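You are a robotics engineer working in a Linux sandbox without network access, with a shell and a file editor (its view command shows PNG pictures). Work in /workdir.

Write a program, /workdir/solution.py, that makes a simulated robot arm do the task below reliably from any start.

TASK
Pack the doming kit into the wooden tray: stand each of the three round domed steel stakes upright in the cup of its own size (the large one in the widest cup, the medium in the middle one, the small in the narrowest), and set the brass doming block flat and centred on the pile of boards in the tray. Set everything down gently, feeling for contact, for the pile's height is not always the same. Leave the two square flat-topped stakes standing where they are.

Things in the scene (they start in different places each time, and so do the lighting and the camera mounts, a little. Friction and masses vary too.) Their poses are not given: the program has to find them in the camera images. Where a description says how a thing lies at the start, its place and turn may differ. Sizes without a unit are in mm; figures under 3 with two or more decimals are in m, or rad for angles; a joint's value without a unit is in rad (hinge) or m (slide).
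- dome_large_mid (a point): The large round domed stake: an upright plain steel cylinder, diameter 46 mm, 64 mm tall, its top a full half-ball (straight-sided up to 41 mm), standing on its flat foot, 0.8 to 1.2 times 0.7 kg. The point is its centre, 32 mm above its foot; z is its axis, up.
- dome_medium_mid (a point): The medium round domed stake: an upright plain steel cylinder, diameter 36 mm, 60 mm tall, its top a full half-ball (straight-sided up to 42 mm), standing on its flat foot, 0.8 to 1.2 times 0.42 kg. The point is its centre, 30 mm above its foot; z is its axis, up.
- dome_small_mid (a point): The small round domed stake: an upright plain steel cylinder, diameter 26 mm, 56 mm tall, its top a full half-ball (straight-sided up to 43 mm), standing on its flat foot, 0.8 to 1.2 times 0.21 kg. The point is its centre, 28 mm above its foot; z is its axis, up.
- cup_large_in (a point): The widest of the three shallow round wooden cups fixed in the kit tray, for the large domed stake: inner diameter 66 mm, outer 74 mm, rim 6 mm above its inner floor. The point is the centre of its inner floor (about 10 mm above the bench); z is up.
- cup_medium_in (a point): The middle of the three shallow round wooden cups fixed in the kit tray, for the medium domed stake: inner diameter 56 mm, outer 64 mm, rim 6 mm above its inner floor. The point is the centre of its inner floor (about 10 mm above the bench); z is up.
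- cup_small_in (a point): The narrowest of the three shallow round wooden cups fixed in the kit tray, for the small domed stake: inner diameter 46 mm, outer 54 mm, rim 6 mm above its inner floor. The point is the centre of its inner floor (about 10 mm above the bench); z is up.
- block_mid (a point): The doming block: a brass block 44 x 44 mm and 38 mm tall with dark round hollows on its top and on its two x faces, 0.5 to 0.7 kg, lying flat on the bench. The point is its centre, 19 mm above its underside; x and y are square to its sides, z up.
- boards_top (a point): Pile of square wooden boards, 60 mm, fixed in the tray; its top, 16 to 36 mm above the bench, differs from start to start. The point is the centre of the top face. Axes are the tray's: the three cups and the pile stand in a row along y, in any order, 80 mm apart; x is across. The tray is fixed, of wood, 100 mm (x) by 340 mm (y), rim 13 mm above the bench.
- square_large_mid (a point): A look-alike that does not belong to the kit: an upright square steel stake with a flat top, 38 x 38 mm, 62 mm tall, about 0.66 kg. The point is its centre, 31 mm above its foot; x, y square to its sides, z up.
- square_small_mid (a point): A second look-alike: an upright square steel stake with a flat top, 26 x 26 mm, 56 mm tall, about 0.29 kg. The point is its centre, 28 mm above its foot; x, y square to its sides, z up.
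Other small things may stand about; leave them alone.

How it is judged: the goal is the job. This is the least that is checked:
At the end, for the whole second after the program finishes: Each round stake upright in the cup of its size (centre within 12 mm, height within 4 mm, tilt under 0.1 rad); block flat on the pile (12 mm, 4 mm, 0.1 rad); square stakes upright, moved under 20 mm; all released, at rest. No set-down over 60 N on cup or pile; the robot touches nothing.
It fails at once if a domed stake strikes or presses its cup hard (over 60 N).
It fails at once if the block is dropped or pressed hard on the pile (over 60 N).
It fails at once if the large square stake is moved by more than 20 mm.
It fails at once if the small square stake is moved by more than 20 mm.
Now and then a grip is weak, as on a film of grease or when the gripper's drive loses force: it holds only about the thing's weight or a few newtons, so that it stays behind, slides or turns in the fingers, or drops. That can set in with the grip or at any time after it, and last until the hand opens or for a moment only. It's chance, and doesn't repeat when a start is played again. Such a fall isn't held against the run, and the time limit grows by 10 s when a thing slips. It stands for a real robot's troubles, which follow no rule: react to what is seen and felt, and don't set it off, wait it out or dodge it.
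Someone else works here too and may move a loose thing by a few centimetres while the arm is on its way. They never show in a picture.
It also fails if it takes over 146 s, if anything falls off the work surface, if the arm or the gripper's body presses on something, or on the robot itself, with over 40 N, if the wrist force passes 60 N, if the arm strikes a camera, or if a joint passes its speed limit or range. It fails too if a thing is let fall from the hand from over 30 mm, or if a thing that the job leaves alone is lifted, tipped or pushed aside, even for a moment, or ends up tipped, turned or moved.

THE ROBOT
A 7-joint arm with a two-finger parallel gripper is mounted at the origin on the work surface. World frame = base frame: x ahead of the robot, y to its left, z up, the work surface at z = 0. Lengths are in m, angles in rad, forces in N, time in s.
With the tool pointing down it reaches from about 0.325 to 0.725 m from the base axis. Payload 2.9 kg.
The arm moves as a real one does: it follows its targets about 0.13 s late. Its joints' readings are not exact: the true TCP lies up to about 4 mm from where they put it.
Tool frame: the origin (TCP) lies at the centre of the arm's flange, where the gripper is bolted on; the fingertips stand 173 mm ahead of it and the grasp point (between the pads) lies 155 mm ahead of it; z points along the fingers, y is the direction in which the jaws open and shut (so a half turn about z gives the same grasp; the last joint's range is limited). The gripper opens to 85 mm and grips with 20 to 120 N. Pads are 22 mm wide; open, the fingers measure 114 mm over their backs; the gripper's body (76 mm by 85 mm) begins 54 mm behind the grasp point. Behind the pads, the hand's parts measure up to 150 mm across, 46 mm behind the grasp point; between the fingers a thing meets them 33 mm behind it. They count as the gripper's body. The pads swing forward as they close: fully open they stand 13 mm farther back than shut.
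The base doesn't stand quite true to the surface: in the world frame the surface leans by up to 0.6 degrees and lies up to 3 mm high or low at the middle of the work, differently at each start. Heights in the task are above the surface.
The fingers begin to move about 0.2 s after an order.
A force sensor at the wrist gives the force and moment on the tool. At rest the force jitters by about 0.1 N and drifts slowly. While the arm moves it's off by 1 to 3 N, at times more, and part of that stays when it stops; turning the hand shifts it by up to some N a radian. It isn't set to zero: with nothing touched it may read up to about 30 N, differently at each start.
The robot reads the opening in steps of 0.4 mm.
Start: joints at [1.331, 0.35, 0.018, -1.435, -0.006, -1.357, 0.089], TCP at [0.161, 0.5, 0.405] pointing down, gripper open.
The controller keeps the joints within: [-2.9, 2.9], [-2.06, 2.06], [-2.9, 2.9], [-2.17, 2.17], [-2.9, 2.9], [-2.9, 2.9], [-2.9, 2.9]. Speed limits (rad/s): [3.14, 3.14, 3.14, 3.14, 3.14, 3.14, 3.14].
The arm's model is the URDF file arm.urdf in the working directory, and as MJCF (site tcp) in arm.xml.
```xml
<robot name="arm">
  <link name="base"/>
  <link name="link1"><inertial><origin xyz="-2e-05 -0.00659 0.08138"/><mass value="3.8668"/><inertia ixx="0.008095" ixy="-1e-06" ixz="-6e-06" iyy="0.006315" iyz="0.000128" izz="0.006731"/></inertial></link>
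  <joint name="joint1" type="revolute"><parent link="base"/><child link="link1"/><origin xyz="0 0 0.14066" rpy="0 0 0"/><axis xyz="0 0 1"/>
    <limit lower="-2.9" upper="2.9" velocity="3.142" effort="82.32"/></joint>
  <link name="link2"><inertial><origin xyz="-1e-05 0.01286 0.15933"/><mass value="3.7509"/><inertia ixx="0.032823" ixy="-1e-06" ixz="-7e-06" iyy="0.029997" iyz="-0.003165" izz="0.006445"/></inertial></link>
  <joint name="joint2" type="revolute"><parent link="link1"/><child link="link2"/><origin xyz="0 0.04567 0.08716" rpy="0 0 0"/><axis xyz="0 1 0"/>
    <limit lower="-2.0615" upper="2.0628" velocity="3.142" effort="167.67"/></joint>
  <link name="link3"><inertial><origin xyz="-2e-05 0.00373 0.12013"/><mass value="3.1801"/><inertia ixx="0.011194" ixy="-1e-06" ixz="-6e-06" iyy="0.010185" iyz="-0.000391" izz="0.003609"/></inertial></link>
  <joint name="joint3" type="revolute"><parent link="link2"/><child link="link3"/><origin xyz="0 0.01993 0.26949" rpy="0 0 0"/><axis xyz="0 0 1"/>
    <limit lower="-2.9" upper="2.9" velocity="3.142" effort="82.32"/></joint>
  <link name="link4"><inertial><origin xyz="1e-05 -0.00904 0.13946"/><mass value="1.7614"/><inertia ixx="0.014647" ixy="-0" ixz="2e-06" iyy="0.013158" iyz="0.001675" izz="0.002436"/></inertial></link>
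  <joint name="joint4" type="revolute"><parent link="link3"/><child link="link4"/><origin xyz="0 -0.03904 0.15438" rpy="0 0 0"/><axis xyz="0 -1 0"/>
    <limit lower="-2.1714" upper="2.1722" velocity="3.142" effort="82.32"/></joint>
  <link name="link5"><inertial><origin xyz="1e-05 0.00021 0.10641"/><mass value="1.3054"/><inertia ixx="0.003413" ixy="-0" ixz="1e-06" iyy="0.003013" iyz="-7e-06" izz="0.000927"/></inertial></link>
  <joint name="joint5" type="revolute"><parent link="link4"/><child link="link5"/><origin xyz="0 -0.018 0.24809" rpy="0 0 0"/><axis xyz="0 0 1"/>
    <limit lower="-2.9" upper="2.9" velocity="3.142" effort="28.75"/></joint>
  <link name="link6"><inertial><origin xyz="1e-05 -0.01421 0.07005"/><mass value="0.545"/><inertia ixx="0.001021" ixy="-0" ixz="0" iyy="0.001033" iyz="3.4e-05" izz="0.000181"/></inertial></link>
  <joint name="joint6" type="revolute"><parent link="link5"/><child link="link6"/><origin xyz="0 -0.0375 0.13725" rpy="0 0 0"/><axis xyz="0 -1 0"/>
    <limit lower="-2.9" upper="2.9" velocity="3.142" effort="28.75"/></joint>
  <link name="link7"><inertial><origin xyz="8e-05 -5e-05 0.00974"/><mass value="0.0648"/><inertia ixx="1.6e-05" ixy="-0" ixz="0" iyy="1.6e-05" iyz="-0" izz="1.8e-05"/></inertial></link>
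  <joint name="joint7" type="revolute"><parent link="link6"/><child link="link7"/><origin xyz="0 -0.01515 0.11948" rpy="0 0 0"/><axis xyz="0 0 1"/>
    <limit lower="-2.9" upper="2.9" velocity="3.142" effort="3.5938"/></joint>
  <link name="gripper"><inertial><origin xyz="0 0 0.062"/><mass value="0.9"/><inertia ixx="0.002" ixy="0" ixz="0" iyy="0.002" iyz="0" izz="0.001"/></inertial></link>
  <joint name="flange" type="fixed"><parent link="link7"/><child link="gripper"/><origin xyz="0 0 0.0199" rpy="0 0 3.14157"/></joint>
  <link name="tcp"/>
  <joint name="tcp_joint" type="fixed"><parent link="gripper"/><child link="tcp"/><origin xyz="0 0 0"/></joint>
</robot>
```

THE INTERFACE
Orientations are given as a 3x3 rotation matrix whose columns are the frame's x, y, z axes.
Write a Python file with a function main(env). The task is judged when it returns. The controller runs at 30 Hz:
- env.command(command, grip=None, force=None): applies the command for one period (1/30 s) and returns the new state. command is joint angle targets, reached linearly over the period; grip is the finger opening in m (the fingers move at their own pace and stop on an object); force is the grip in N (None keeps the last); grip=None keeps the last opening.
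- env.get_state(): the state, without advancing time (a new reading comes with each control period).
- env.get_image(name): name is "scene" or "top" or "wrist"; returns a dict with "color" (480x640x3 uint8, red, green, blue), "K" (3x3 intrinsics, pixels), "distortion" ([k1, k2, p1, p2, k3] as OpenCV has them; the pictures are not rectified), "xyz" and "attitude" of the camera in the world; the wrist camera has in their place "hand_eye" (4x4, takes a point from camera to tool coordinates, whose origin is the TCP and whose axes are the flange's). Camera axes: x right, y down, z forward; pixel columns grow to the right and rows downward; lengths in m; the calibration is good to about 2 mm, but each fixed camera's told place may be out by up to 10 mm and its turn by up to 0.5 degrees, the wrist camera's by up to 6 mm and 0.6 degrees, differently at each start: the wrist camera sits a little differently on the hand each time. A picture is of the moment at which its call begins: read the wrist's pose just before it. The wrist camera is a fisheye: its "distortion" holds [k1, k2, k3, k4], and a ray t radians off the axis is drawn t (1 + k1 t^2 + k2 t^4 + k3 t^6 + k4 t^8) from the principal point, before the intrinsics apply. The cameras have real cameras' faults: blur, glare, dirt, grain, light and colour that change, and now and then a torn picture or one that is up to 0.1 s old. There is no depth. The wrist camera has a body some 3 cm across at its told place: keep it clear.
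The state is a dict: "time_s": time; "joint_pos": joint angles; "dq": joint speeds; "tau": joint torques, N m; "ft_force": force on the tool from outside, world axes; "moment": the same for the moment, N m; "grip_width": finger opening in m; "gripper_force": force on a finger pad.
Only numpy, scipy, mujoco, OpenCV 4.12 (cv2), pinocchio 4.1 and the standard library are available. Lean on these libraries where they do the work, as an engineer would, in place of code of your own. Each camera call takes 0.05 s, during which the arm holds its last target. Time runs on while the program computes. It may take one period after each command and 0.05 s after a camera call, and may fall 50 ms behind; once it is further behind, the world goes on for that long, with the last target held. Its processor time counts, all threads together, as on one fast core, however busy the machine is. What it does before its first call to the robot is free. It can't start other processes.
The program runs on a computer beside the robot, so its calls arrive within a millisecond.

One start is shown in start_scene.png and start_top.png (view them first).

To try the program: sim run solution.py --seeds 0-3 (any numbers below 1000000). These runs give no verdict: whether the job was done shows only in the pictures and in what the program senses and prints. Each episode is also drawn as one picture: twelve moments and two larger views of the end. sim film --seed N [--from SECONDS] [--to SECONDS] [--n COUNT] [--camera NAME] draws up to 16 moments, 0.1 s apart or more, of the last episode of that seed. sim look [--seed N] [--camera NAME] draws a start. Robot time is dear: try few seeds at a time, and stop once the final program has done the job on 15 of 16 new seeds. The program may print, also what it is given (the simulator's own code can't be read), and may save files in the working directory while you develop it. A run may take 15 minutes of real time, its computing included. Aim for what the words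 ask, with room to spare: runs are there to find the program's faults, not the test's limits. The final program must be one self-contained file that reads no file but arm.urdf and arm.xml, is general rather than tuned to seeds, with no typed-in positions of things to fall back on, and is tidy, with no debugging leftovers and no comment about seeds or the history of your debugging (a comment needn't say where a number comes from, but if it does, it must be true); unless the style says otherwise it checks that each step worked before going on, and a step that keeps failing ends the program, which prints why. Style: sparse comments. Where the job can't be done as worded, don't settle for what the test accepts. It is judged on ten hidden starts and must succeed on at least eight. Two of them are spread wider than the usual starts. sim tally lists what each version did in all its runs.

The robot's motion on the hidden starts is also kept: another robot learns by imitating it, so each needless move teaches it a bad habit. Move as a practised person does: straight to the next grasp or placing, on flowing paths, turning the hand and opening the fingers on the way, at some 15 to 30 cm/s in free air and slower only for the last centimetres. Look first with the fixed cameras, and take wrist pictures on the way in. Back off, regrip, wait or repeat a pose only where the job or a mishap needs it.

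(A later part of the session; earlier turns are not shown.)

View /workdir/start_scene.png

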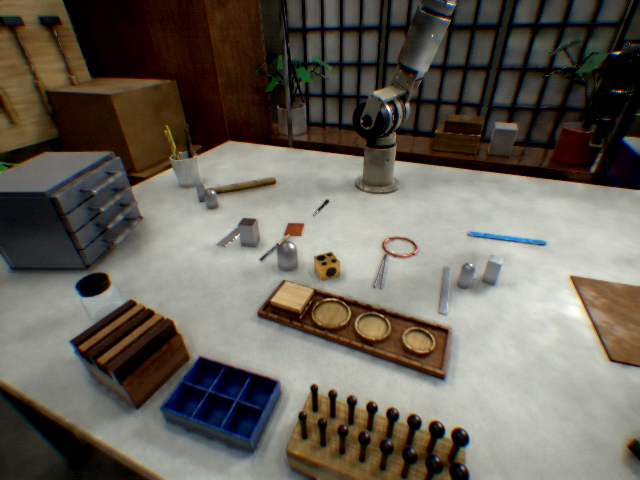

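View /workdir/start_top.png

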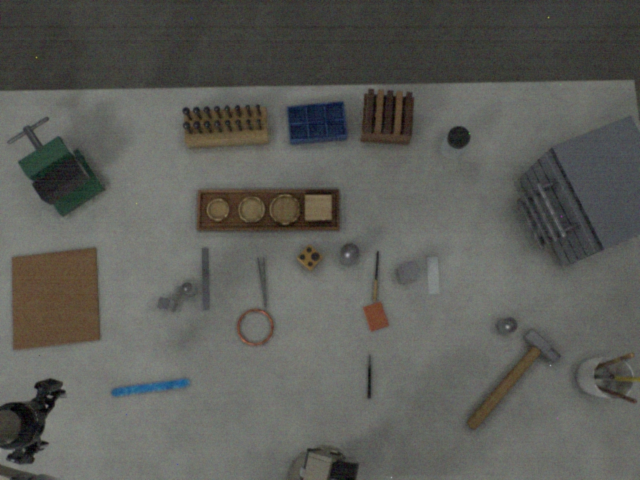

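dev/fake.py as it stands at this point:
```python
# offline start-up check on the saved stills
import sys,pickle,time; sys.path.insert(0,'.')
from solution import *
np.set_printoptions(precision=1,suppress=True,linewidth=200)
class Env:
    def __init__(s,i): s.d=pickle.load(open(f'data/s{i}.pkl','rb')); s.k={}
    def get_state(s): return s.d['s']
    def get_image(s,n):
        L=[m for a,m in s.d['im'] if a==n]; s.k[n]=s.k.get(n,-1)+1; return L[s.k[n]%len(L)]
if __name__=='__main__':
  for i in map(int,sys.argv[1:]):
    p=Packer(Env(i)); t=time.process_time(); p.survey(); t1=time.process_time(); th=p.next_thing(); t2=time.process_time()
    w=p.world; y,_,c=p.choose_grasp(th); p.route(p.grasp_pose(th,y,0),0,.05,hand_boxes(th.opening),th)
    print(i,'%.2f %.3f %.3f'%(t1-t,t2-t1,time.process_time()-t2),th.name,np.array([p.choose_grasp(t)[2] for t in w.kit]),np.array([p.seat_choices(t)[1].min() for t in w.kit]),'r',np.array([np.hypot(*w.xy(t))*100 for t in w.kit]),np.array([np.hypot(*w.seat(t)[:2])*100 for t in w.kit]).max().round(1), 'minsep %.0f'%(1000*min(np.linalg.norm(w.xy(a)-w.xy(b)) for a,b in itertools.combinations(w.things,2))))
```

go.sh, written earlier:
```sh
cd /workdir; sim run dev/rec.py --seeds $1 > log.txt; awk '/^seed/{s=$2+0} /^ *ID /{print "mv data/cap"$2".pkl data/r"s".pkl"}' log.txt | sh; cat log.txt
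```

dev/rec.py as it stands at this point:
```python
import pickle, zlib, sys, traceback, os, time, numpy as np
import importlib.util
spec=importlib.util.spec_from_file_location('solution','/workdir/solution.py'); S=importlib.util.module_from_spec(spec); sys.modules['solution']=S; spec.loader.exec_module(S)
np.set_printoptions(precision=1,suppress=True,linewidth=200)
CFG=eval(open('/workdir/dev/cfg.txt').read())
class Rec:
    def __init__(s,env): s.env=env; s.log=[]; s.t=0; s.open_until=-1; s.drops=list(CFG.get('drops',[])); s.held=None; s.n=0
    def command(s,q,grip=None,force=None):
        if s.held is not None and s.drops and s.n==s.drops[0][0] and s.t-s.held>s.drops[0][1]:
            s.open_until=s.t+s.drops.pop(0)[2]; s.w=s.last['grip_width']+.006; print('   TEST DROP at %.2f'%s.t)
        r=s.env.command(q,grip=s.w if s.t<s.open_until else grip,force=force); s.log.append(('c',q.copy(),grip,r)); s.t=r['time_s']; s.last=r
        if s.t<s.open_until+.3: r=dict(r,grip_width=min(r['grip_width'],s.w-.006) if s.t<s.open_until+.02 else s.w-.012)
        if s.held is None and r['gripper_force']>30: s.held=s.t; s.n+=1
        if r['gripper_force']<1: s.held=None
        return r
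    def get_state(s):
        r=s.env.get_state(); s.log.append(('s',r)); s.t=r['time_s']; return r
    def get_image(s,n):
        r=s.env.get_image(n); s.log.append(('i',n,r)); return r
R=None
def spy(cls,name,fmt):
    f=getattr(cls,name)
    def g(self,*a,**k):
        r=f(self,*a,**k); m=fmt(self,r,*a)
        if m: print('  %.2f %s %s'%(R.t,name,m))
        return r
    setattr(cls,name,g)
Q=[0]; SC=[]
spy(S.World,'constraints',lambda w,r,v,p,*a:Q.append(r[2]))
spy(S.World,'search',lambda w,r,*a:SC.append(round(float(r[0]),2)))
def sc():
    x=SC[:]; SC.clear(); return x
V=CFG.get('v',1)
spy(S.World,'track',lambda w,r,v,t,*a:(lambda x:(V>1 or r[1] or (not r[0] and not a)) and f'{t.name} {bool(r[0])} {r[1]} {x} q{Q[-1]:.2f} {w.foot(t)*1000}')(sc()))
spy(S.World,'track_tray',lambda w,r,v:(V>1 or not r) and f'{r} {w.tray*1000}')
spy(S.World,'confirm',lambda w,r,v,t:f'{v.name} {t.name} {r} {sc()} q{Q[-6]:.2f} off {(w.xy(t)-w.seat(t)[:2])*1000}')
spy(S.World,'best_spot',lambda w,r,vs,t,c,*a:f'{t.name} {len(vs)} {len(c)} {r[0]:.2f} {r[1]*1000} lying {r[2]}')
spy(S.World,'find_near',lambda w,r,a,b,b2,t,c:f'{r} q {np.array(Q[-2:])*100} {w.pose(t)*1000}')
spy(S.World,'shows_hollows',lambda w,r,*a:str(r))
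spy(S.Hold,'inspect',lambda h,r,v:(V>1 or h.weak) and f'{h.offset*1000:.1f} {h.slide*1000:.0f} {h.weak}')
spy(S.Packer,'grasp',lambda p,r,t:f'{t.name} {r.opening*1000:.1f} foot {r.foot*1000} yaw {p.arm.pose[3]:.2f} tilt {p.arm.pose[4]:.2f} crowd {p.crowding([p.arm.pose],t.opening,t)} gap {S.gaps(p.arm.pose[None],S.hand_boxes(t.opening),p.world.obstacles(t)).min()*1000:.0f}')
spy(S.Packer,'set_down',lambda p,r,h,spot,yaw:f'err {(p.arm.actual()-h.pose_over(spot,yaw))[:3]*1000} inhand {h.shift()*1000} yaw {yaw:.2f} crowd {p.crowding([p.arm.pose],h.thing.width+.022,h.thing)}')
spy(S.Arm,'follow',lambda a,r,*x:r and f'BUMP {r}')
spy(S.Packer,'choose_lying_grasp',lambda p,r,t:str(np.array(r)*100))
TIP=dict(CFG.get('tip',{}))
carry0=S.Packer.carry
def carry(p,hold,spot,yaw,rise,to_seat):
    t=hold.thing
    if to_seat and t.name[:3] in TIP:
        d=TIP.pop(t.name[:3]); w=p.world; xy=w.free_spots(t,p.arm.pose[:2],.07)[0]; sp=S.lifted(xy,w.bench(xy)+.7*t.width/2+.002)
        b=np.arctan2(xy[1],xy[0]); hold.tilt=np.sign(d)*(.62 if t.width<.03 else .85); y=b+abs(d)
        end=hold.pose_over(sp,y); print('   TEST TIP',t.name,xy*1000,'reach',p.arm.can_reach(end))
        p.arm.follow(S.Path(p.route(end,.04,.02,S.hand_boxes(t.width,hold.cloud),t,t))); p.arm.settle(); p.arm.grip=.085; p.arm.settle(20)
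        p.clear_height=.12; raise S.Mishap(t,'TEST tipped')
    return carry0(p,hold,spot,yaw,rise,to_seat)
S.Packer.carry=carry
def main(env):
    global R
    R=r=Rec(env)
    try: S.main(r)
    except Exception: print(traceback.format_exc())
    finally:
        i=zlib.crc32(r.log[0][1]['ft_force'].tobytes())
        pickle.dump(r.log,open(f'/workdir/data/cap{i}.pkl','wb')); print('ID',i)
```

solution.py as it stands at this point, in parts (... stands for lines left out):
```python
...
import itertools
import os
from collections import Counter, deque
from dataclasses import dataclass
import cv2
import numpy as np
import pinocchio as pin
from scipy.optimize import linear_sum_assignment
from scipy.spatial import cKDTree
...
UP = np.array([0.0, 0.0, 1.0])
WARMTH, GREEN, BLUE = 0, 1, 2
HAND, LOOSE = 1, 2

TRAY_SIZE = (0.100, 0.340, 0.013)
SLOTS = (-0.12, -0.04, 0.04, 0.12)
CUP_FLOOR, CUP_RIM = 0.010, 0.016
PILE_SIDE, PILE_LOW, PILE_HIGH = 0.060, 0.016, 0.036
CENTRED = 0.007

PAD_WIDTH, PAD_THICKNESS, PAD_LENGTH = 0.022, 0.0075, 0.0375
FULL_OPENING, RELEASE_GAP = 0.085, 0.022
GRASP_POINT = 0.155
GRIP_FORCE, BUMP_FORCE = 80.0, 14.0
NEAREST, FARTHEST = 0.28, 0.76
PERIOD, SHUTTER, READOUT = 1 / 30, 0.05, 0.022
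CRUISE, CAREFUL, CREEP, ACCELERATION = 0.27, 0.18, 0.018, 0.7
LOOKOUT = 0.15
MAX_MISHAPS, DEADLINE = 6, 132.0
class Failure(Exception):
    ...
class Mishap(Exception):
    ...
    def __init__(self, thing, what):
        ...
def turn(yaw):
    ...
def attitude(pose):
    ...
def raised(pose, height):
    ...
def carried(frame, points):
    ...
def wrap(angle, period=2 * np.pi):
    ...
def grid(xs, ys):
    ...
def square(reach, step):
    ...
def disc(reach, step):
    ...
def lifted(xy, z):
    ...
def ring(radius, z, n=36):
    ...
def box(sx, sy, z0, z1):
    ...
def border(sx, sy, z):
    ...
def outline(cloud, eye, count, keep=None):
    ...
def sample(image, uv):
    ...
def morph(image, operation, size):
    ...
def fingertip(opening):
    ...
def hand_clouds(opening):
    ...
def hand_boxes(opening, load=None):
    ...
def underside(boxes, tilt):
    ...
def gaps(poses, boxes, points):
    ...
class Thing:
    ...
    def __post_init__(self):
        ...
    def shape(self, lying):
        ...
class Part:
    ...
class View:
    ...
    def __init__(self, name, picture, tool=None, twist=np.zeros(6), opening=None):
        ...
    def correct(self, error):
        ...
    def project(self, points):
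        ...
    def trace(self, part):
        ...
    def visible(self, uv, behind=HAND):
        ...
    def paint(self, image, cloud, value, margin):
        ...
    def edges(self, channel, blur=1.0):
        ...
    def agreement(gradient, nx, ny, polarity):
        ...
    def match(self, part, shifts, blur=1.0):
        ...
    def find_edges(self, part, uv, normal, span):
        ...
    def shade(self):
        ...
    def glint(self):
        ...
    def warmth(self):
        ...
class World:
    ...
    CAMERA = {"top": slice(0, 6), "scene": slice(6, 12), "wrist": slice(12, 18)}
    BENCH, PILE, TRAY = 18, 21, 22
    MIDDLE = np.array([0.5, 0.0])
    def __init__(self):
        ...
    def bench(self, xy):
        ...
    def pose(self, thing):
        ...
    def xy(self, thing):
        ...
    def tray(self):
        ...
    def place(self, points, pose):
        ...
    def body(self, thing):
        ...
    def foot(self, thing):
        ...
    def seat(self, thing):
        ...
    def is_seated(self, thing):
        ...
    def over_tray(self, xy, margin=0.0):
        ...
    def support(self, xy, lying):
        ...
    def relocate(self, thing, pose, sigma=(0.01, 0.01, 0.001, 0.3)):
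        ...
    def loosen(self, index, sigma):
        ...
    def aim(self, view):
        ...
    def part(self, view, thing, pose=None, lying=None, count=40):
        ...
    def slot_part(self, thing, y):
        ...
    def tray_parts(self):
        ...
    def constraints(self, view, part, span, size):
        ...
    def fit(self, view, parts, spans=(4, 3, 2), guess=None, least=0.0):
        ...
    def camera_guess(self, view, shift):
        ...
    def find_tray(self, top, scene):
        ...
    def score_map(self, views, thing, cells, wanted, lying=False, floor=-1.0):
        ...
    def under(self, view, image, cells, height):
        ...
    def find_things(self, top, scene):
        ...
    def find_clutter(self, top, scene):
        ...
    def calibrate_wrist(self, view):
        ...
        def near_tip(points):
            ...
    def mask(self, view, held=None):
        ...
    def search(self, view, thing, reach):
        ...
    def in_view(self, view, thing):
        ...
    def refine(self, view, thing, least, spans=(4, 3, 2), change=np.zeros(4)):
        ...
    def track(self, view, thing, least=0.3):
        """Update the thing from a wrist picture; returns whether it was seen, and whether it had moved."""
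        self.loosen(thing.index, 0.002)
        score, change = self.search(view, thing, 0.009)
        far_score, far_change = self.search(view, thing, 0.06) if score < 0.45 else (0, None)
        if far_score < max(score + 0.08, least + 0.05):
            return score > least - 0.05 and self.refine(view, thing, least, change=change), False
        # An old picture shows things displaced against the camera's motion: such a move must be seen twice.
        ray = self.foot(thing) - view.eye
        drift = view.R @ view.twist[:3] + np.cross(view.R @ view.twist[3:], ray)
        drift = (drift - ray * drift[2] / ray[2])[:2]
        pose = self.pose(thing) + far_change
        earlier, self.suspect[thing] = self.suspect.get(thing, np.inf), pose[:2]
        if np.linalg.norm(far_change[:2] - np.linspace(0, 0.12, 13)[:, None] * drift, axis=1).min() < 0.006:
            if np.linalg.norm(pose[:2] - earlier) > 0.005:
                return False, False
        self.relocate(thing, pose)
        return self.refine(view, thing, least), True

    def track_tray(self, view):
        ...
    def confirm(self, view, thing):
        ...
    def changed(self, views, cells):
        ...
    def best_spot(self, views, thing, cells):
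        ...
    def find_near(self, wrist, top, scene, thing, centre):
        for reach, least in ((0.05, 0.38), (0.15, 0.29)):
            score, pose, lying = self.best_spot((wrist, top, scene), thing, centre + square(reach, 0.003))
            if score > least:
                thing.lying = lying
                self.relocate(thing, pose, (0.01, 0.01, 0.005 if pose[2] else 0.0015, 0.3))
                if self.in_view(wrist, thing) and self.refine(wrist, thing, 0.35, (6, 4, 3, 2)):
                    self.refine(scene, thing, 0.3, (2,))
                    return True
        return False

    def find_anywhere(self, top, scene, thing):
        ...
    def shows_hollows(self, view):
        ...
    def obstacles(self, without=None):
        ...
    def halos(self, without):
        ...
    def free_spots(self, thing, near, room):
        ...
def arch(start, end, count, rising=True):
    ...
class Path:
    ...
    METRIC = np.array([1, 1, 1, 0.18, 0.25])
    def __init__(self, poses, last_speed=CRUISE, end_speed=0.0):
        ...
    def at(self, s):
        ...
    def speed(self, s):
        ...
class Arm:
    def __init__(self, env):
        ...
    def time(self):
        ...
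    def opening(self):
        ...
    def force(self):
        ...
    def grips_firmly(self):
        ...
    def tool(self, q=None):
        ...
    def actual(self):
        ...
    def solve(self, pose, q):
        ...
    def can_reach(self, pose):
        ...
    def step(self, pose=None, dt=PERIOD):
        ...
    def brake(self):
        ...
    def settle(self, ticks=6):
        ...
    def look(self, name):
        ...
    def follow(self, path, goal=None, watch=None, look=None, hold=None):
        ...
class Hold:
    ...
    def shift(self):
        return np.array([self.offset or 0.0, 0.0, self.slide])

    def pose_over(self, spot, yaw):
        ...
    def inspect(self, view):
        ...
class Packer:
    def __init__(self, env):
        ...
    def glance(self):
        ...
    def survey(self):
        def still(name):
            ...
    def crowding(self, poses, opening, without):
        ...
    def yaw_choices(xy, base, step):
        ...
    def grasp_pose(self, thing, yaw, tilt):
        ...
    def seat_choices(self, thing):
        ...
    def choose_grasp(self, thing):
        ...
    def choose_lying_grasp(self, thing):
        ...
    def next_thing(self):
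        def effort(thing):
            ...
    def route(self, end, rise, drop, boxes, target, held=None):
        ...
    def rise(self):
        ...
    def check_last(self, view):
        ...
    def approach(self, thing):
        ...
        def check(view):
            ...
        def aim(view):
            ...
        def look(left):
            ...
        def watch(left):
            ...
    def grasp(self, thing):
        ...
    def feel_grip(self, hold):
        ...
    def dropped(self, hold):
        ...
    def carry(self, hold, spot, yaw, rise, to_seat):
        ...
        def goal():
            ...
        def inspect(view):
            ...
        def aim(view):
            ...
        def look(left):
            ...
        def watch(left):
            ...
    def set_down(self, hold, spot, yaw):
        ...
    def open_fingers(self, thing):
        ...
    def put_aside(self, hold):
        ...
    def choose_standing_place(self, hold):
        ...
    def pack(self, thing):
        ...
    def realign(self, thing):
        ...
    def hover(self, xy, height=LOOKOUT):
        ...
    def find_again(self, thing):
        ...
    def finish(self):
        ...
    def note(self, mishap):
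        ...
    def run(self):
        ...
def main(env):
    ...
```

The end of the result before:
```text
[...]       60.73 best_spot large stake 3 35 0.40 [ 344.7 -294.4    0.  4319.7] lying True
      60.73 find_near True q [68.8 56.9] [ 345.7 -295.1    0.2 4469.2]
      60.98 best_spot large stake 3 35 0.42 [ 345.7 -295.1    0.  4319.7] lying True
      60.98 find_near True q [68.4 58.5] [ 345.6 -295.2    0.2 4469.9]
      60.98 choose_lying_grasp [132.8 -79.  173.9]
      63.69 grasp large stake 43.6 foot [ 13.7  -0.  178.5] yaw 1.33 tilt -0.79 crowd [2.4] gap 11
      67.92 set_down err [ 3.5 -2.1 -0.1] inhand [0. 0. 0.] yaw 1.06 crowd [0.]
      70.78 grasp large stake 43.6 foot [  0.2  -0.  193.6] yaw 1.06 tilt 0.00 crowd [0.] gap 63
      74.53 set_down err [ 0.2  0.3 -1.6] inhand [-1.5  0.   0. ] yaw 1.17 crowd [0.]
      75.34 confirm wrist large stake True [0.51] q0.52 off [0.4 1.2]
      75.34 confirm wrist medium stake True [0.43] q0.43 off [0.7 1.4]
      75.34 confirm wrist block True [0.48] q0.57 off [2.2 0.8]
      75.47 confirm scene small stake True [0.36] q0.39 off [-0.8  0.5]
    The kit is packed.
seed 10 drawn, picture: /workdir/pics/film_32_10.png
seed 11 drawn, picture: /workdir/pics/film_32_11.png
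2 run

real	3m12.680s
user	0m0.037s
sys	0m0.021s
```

```bash
cd /workdir; rm data/cap*; sim film --seed 10 --from 9.5 --to 20.5 --n 12 --camera wrist; sim film --seed 10 --from 6 --to 20 --n 16 --camera scene; python - <<'E'
import sys; sys.path.insert(0,'dev')
from fake import *
p=Packer(Env(10)); p.survey(); print([p.world.xy(t)*1000 for t in p.world.things])
E
```

```text
picture: /workdir/pics/part_0_10.png
picture: /workdir/pics/part_1_10.png
[array([468.7, 201.1]), array([448.8,  49.9]), array([528.3, -86.5]), array([ 405.1, -182.3]), array([ 445.9, -346.8]), array([448.3, 327.4])]
```

View /workdir/pics/part_0_10.png

View /workdir/pics/part_1_10.png

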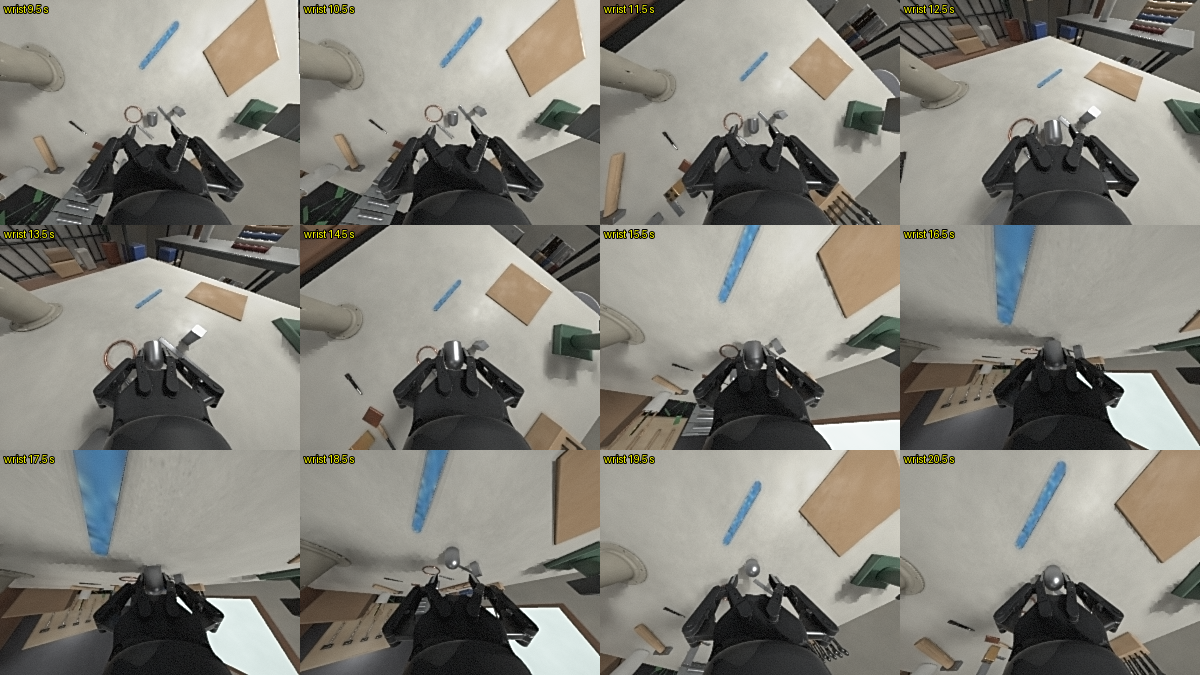

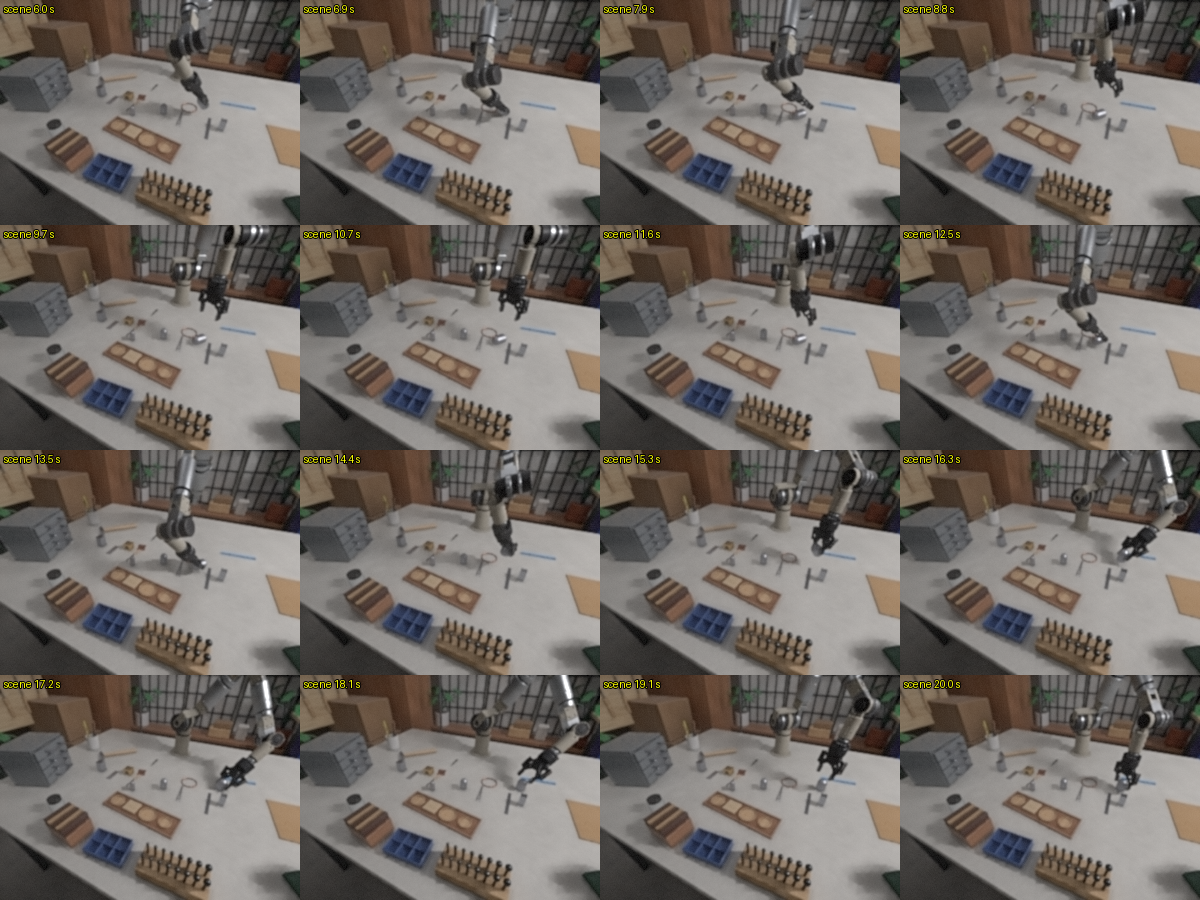

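```bash
cd /workdir; python - <<'E'
s=open('solution.py').read()
def rep(a,b,n=1):
    global s
    assert s.count(a)==n,(a,s.count(a))
    s=s.replace(a,b)
rep("self.search(view, thing, 0.06) if score < 0.45 else (0, None)","self.search(view, thing, 0.06) if score < 0.45 and thing in self.kit else (0, None)")
rep("CENTRED = 0.007","CENTRED = 0.008")
rep("(0.15, 0.29)","(0.15, 0.26)")
rep("        return np.array([self.offset or 0.0, 0.0, self.slide])","        offset = self.offset if self.offset and abs(self.offset) > 0.003 else 0.0\n        return np.array([offset, 0.0, self.slide])")
open('solution.py','w').write(s)
s=open('dev/rec.py').read()
rep("        pickle.dump(r.log,","        for e in r.log:\n            if e[0]=='i': e[2]['color']=S.cv2.imencode('.jpg',e[2]['color'],[1,96,S.cv2.IMWRITE_JPEG_SAMPLING_FACTOR,S.cv2.IMWRITE_JPEG_SAMPLING_FACTOR_444])[1]\n        pickle.dump(r.log,")
rep("f'{r} {w.tray*1000}')","f'{r} {w.tray*1000} {np.array(Q[-5:])*100}')")
open('dev/rec.py','w').write(s)
E
cat > dev/unz.py <<'E'
import sys,pickle,cv2,glob
for f in glob.glob('data/r*.pkl'):
    log=pickle.load(open(f,'rb')); ch=False
    for e in log:
        if e[0]=='i' and e[2]['color'].ndim<3: e[2]['color']=cv2.imdecode(e[2]['color'],1); ch=True
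    if ch: pickle.dump(log,open(f,'wb'))
E
echo "python dev/unz.py" >> dev/go.sh
echo "{'v':1,'drops':[(1,0.9,0.12),(3,0.6,0.12),(5,1.15,0.12)]}" > dev/cfg.txt; time sh dev/go.sh 11-13
```

```text
seed 11: ran (8.07 s, 1.08 s of it while the program computed)
  peaks (forces smoothed over 0.04 s; joint_speed as a share of its limit): {'wrist_N': 8.71, 'joint_speed': 0.2}
  printed:
      4.37 grasp block 42.8 foot [ -0.   -0.  184.8] yaw 1.36 tilt 0.00 crowd [0.] gap 92
      5.18 track_tray False [ 612.1  -89.1    0.3 -139.1] [9.9 0.  0.  0.  0. ]
       TEST DROP at 5.22
    5.5 s, block: slipped out of the fingers
      6.43 best_spot block 3 35 0.00 [564.2   7.7   0.    0. ] lying False
      6.43 best_spot block 3 101 0.50 [609.2 178.7   0.    0. ] lying False
      6.43 find_near True q [62.9 35.1] [609.8 179.9   0.5  14.4]
      6.67 shows_hollows False
      6.72 shows_hollows False
      6.77 shows_hollows False
    Stopped: the block has tumbled off its underside, and this program cannot right it.
    ID 1794592398
seed 12: ran (31.4 s, 5.53 s of it while the program computed)
  peaks (forces smoothed over 0.04 s; joint_speed as a share of its limit): {'wrist_N': 10.24, 'joint_speed': 0.31}
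  printed:
      4.05 grasp large stake 43.6 foot [ -0.5  -0.  193.9] yaw 1.26 tilt 0.00 crowd [0.] gap 102
       TEST DROP at 4.88
    5.2 s, large stake: slipped out of the fingers
      5.37 best_spot large stake 3 35 0.28 [620.  210.9   0.  785.4] lying True
      5.37 best_spot large stake 3 101 0.28 [620.  210.9   0.  785.4] lying True
      5.37 find_near False q [28.8 28.7] [620.  210.9   0.  785.4]
      5.37 best_spot large stake 2 175 0.31 [ 588.  176.    0. 3927.] lying True
      7.42 best_spot large stake 3 35 0.36 [627. 227.   0.   0.] lying False
      7.42 best_spot large stake 3 101 0.39 [627. 230.   0.   0.] lying False
      7.42 find_near True q [59.9 63.4] [627.9 228.6  -0.1  15. ]
      9.59 grasp large stake 43.6 foot [  0.   -0.  193.8] yaw 1.07 tilt 0.00 crowd [0.] gap 26
      12.11 set_down err [ 1.  -0.5 -0.4] inhand [0. 0. 0.] yaw 0.95 crowd [0.3]
      12.53 confirm wrist large stake True [0.54] q0.40 off [0.2 0.5]
      14.86 grasp medium stake 33.7 foot [ -0.2  -0.  191.7] yaw 1.47 tilt 0.00 crowd [0.1] gap 26
       TEST DROP at 15.43
    15.8 s, medium stake: slipped out of the fingers
      16.61 best_spot medium stake 3 35 0.21 [ 586.9    8.7    0.  5890.5] lying True
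      16.61 best_spot medium stake 3 101 0.22 [610.9  20.7   0.    0. ] lying True
      16.61 find_near False q [48.7 48.5] [479.   33.4   0.1 -89.9]
      16.61 best_spot medium stake 2 175 0.25 [ 600.    24.     0.  2748.9] lying True
      18.44 best_spot medium stake 3 35 0.23 [585.   3.   0.   0.] lying True
      18.44 best_spot medium stake 3 101 0.23 [585.   3.   0.   0.] lying True
      18.44 find_near False q [48.7 48.5] [479.   33.4   0.1 -89.9]
      18.44 best_spot medium stake 2 175 0.25 [ 608.    16.     0.  5890.5] lying True
      19.98 best_spot medium stake 3 35 0.22 [587.   4.   0.   0.] lying True
      19.98 best_spot medium stake 3 101 0.22 [587.   4.   0.   0.] lying True
      19.98 find_near False q [48.7 48.5] [479.   33.4   0.1 -89.9]
      23.93 best_spot medium stake 2 175 0.26 [ 608.    16.     0.  5890.5] lying True
      27.63 best_spot medium stake 3 35 0.21 [587.   4.   0.   0.] lying True
      27.63 best_spot medium stake 3 101 0.21 [587.   4.   0.   0.] lying True
      27.63 find_near False q [48.7 48.5] [479.   33.4   0.1 -89.9]
      27.63 best_spot medium stake 2 175 0.27 [ 416.    28.     0.  4712.4] lying True
    Stopped: the medium stake is not to be found at rest.
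    ID 1957589894
seed 13: ran (45.4 s, 6.98 s of it while the program computed)
  peaks (forces smoothed over 0.04 s; joint_speed as a share of its limit): {'wrist_N': 19.64, 'joint_speed': 0.66}; upsets: ['dome_large was moved 32 mm at 1.6 s']
  printed:
      1.83 track large stake True True [-0.04, 0.58] q0.61 [307.1 296.9  -0.1]
      3.43 grasp large stake 43.6 foot [ -1.3   0.  193.9] yaw 1.27 tilt 0.00 crowd [0.] gap 1000
       TEST DROP at 4.27
    4.6 s, large stake: slipped out of the fingers
      4.75 best_spot large stake 3 35 0.27 [422.4 169.1   0.    0. ] lying False
      4.75 best_spot large stake 3 101 0.27 [422.4 169.1   0.    0. ] lying False
      4.75 find_near True q [36.1  1.6] [422.8 168.7   0.3 -49.9]
      5.46 track large stake False False [0.09, 0.19] q0.02 [422.8 168.7   0.2]
      5.74 track large stake False False [0.08, 0.16] q0.02 [422.8 168.7   0.2]
      6.03 track large stake False False [0.1, 0.26] q0.02 [422.8 168.7   0.2]
      6.31 track large stake False False [0.09, 0.26] q0.02 [422.8 168.7   0.2]
      6.59 track large stake False False [0.1, 0.26] q0.02 [422.8 168.7   0.2]
      6.88 track large stake False False [0.09, 0.26] q0.02 [422.8 168.7   0.2]
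    6.9 s, large stake: not where it was
      7.96 best_spot large stake 3 35 0.00 [371.9 117.7   0.    0. ] lying False
      7.96 best_spot large stake 3 101 0.34 [ 470.9   30.7    0.  1178.1] lying True
      7.96 find_near False q [36.1  1.6] [ 470.9   30.7    0.  1178.1]
      7.96 best_spot large stake 2 175 0.39 [ 472.    32.     0.  1178.1] lying True
      10.05 best_spot large stake 3 35 0.35 [ 469.    29.     0.  1178.1] lying True
      10.05 best_spot large stake 3 101 0.35 [ 469.    29.     0.  1178.1] lying True
      10.05 find_near True q [42.5 45.9] [ 468.3   29.1   -0.3 1217.1]
      10.59 best_spot large stake 3 35 0.36 [ 468.3   29.1    0.  1178.1] lying True
      10.59 best_spot large stake 3 101 0.36 [ 468.3   29.1    0.  1178.1] lying True
      10.59 find_near True q [44.6 48.8] [ 468.2   29.    -0.2 1213.4]
      10.59 choose_lying_grasp [121.3   0.  580. ]
      12.72 grasp large stake 45.1 foot [  6.6  -0.  188.1] yaw 1.21 tilt 0.00 crowd [1.] gap 14
      15.49 set_down err [ 1.5  0.  -0.1] inhand [0. 0. 0.] yaw 1.44 crowd [0.]
      15.49 choose_lying_grasp [144.3  79.    0. ]
      16.24 track large stake False False [0.3, 0.31] q0.15 [526.3 -67.7  -0.4]
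      16.52 track large stake False False [0.28, 0.32] q0.19 [526.3 -67.7  -0.7]
      16.81 track large stake False False [0.26, 0.32] q0.28 [526.3 -67.7  -1.2]
      17.09 track large stake False False [0.26, 0.35] q0.21 [526.3 -67.7  -1.8]
      17.37 track large stake False False [0.26, 0.33] q0.19 [526.3 -67.7  -2.2]
      17.63 track large stake False False [0.23, 0.34] q0.46 [526.3 -67.7  -2.5]
    17.7 s, large stake: not where it was
      19.78 best_spot large stake 3 35 0.29 [ 525.7  -69.3    0.  1570.8] lying True
      19.78 best_spot large stake 3 101 0.29 [ 525.7  -69.3    0.  1570.8] lying True
      19.78 find_near True q [45.1 43. ] [ 525.8  -68.7   -0.  1592.6]
      20.43 best_spot large stake 3 35 0.31 [ 525.8  -68.7    0.  1570.8] lying True
      20.43 best_spot large stake 3 101 0.31 [ 525.8  -68.7    0.  1570.8] lying True
      20.43 find_near True q [45.4 42.8] [ 526.1  -68.     0.1 1591.2]
      20.43 choose_lying_grasp [-155.   -79.    89.8]
      24.37 track large stake False False [0.36, 0.36] q0.29 [526.1 -68.   -2.7]
      24.65 track large stake False False [0.34, 0.34] q0.28 [526.  -68.2  -2.7]
      24.93 track large stake False False [0.34, 0.34] q0.29 [526.  -68.2  -2.7]
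      26.60 grasp large stake 43.6 foot [ 13.9   0.  179.4] yaw -1.55 tilt -0.79 crowd [0.] gap 20
       TEST DROP at 27.17
    27.4 s, large stake: slipped out of the fingers
      29.05 best_spot large stake 3 35 0.17 [554.1 -39.    0.    0. ] lying False
      29.05 best_spot large stake 3 101 0.35 [ 485.1   27.     0.  5105.1] lying True
      29.05 find_near True q [53.8 58.2] [ 482.2   25.7   -0.6 4987.6]
      30.84 best_spot large stake 3 35 0.33 [ 485.2   25.7    0.  5105.1] lying True
      30.84 best_spot large stake 3 101 0.34 [ 485.2   25.7    0.  5105.1] lying True
      30.84 find_near False q [28.1 28. ] [ 485.2   25.7    0.  5105.1]
      30.84 best_spot large stake 2 175 0.34 [ 360.  -124.     0.  3534.3] lying True
      33.23 best_spot large stake 3 35 0.00 [ 309. -175.    0.    0.] lying False
      33.23 best_spot large stake 3 101 0.24 [ 483.    26.     0.  5105.1] lying True
      33.23 find_near False q [28.1 28. ] [ 485.2   25.7    0.  5105.1]
      33.23 best_spot large stake 2 175 0.34 [ 484.    28.     0.  5105.1] lying True
      35.43 best_spot large stake 3 35 0.34 [ 484.    25.     0.  5105.1] lying True
      35.43 best_spot large stake 3 101 0.35 [ 484.    25.     0.  5105.1] lying True
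      35.43 find_near False q [28.7 27.8] [ 484.    25.     0.  5105.1]
      38.67 best_spot large stake 2 175 0.39 [ 484.    28.     0.  5105.1] lying True
      41.83 best_spot large stake 3 35 0.33 [ 484.    25.     0.  5105.1] lying True
      41.83 best_spot large stake 3 101 0.33 [ 484.    25.     0.  5105.1] lying True
      41.83 find_near False q [31.3 32.5] [ 484.    25.     0.  5105.1]
      41.83 best_spot large stake 2 175 0.36 [ 360.  -124.     0.  3534.3] lying True
    Stopped: the large stake is not to be found at rest.
    ID 868013108
seed 11 drawn, picture: /workdir/pics/film_35_11.png
seed 12 drawn, picture: /workdir/pics/film_35_12.png
seed 13 drawn, picture: /workdir/pics/film_35_13.png
3 run

real	2m14.220s
user	0m1.120s
sys	0m0.347s
```

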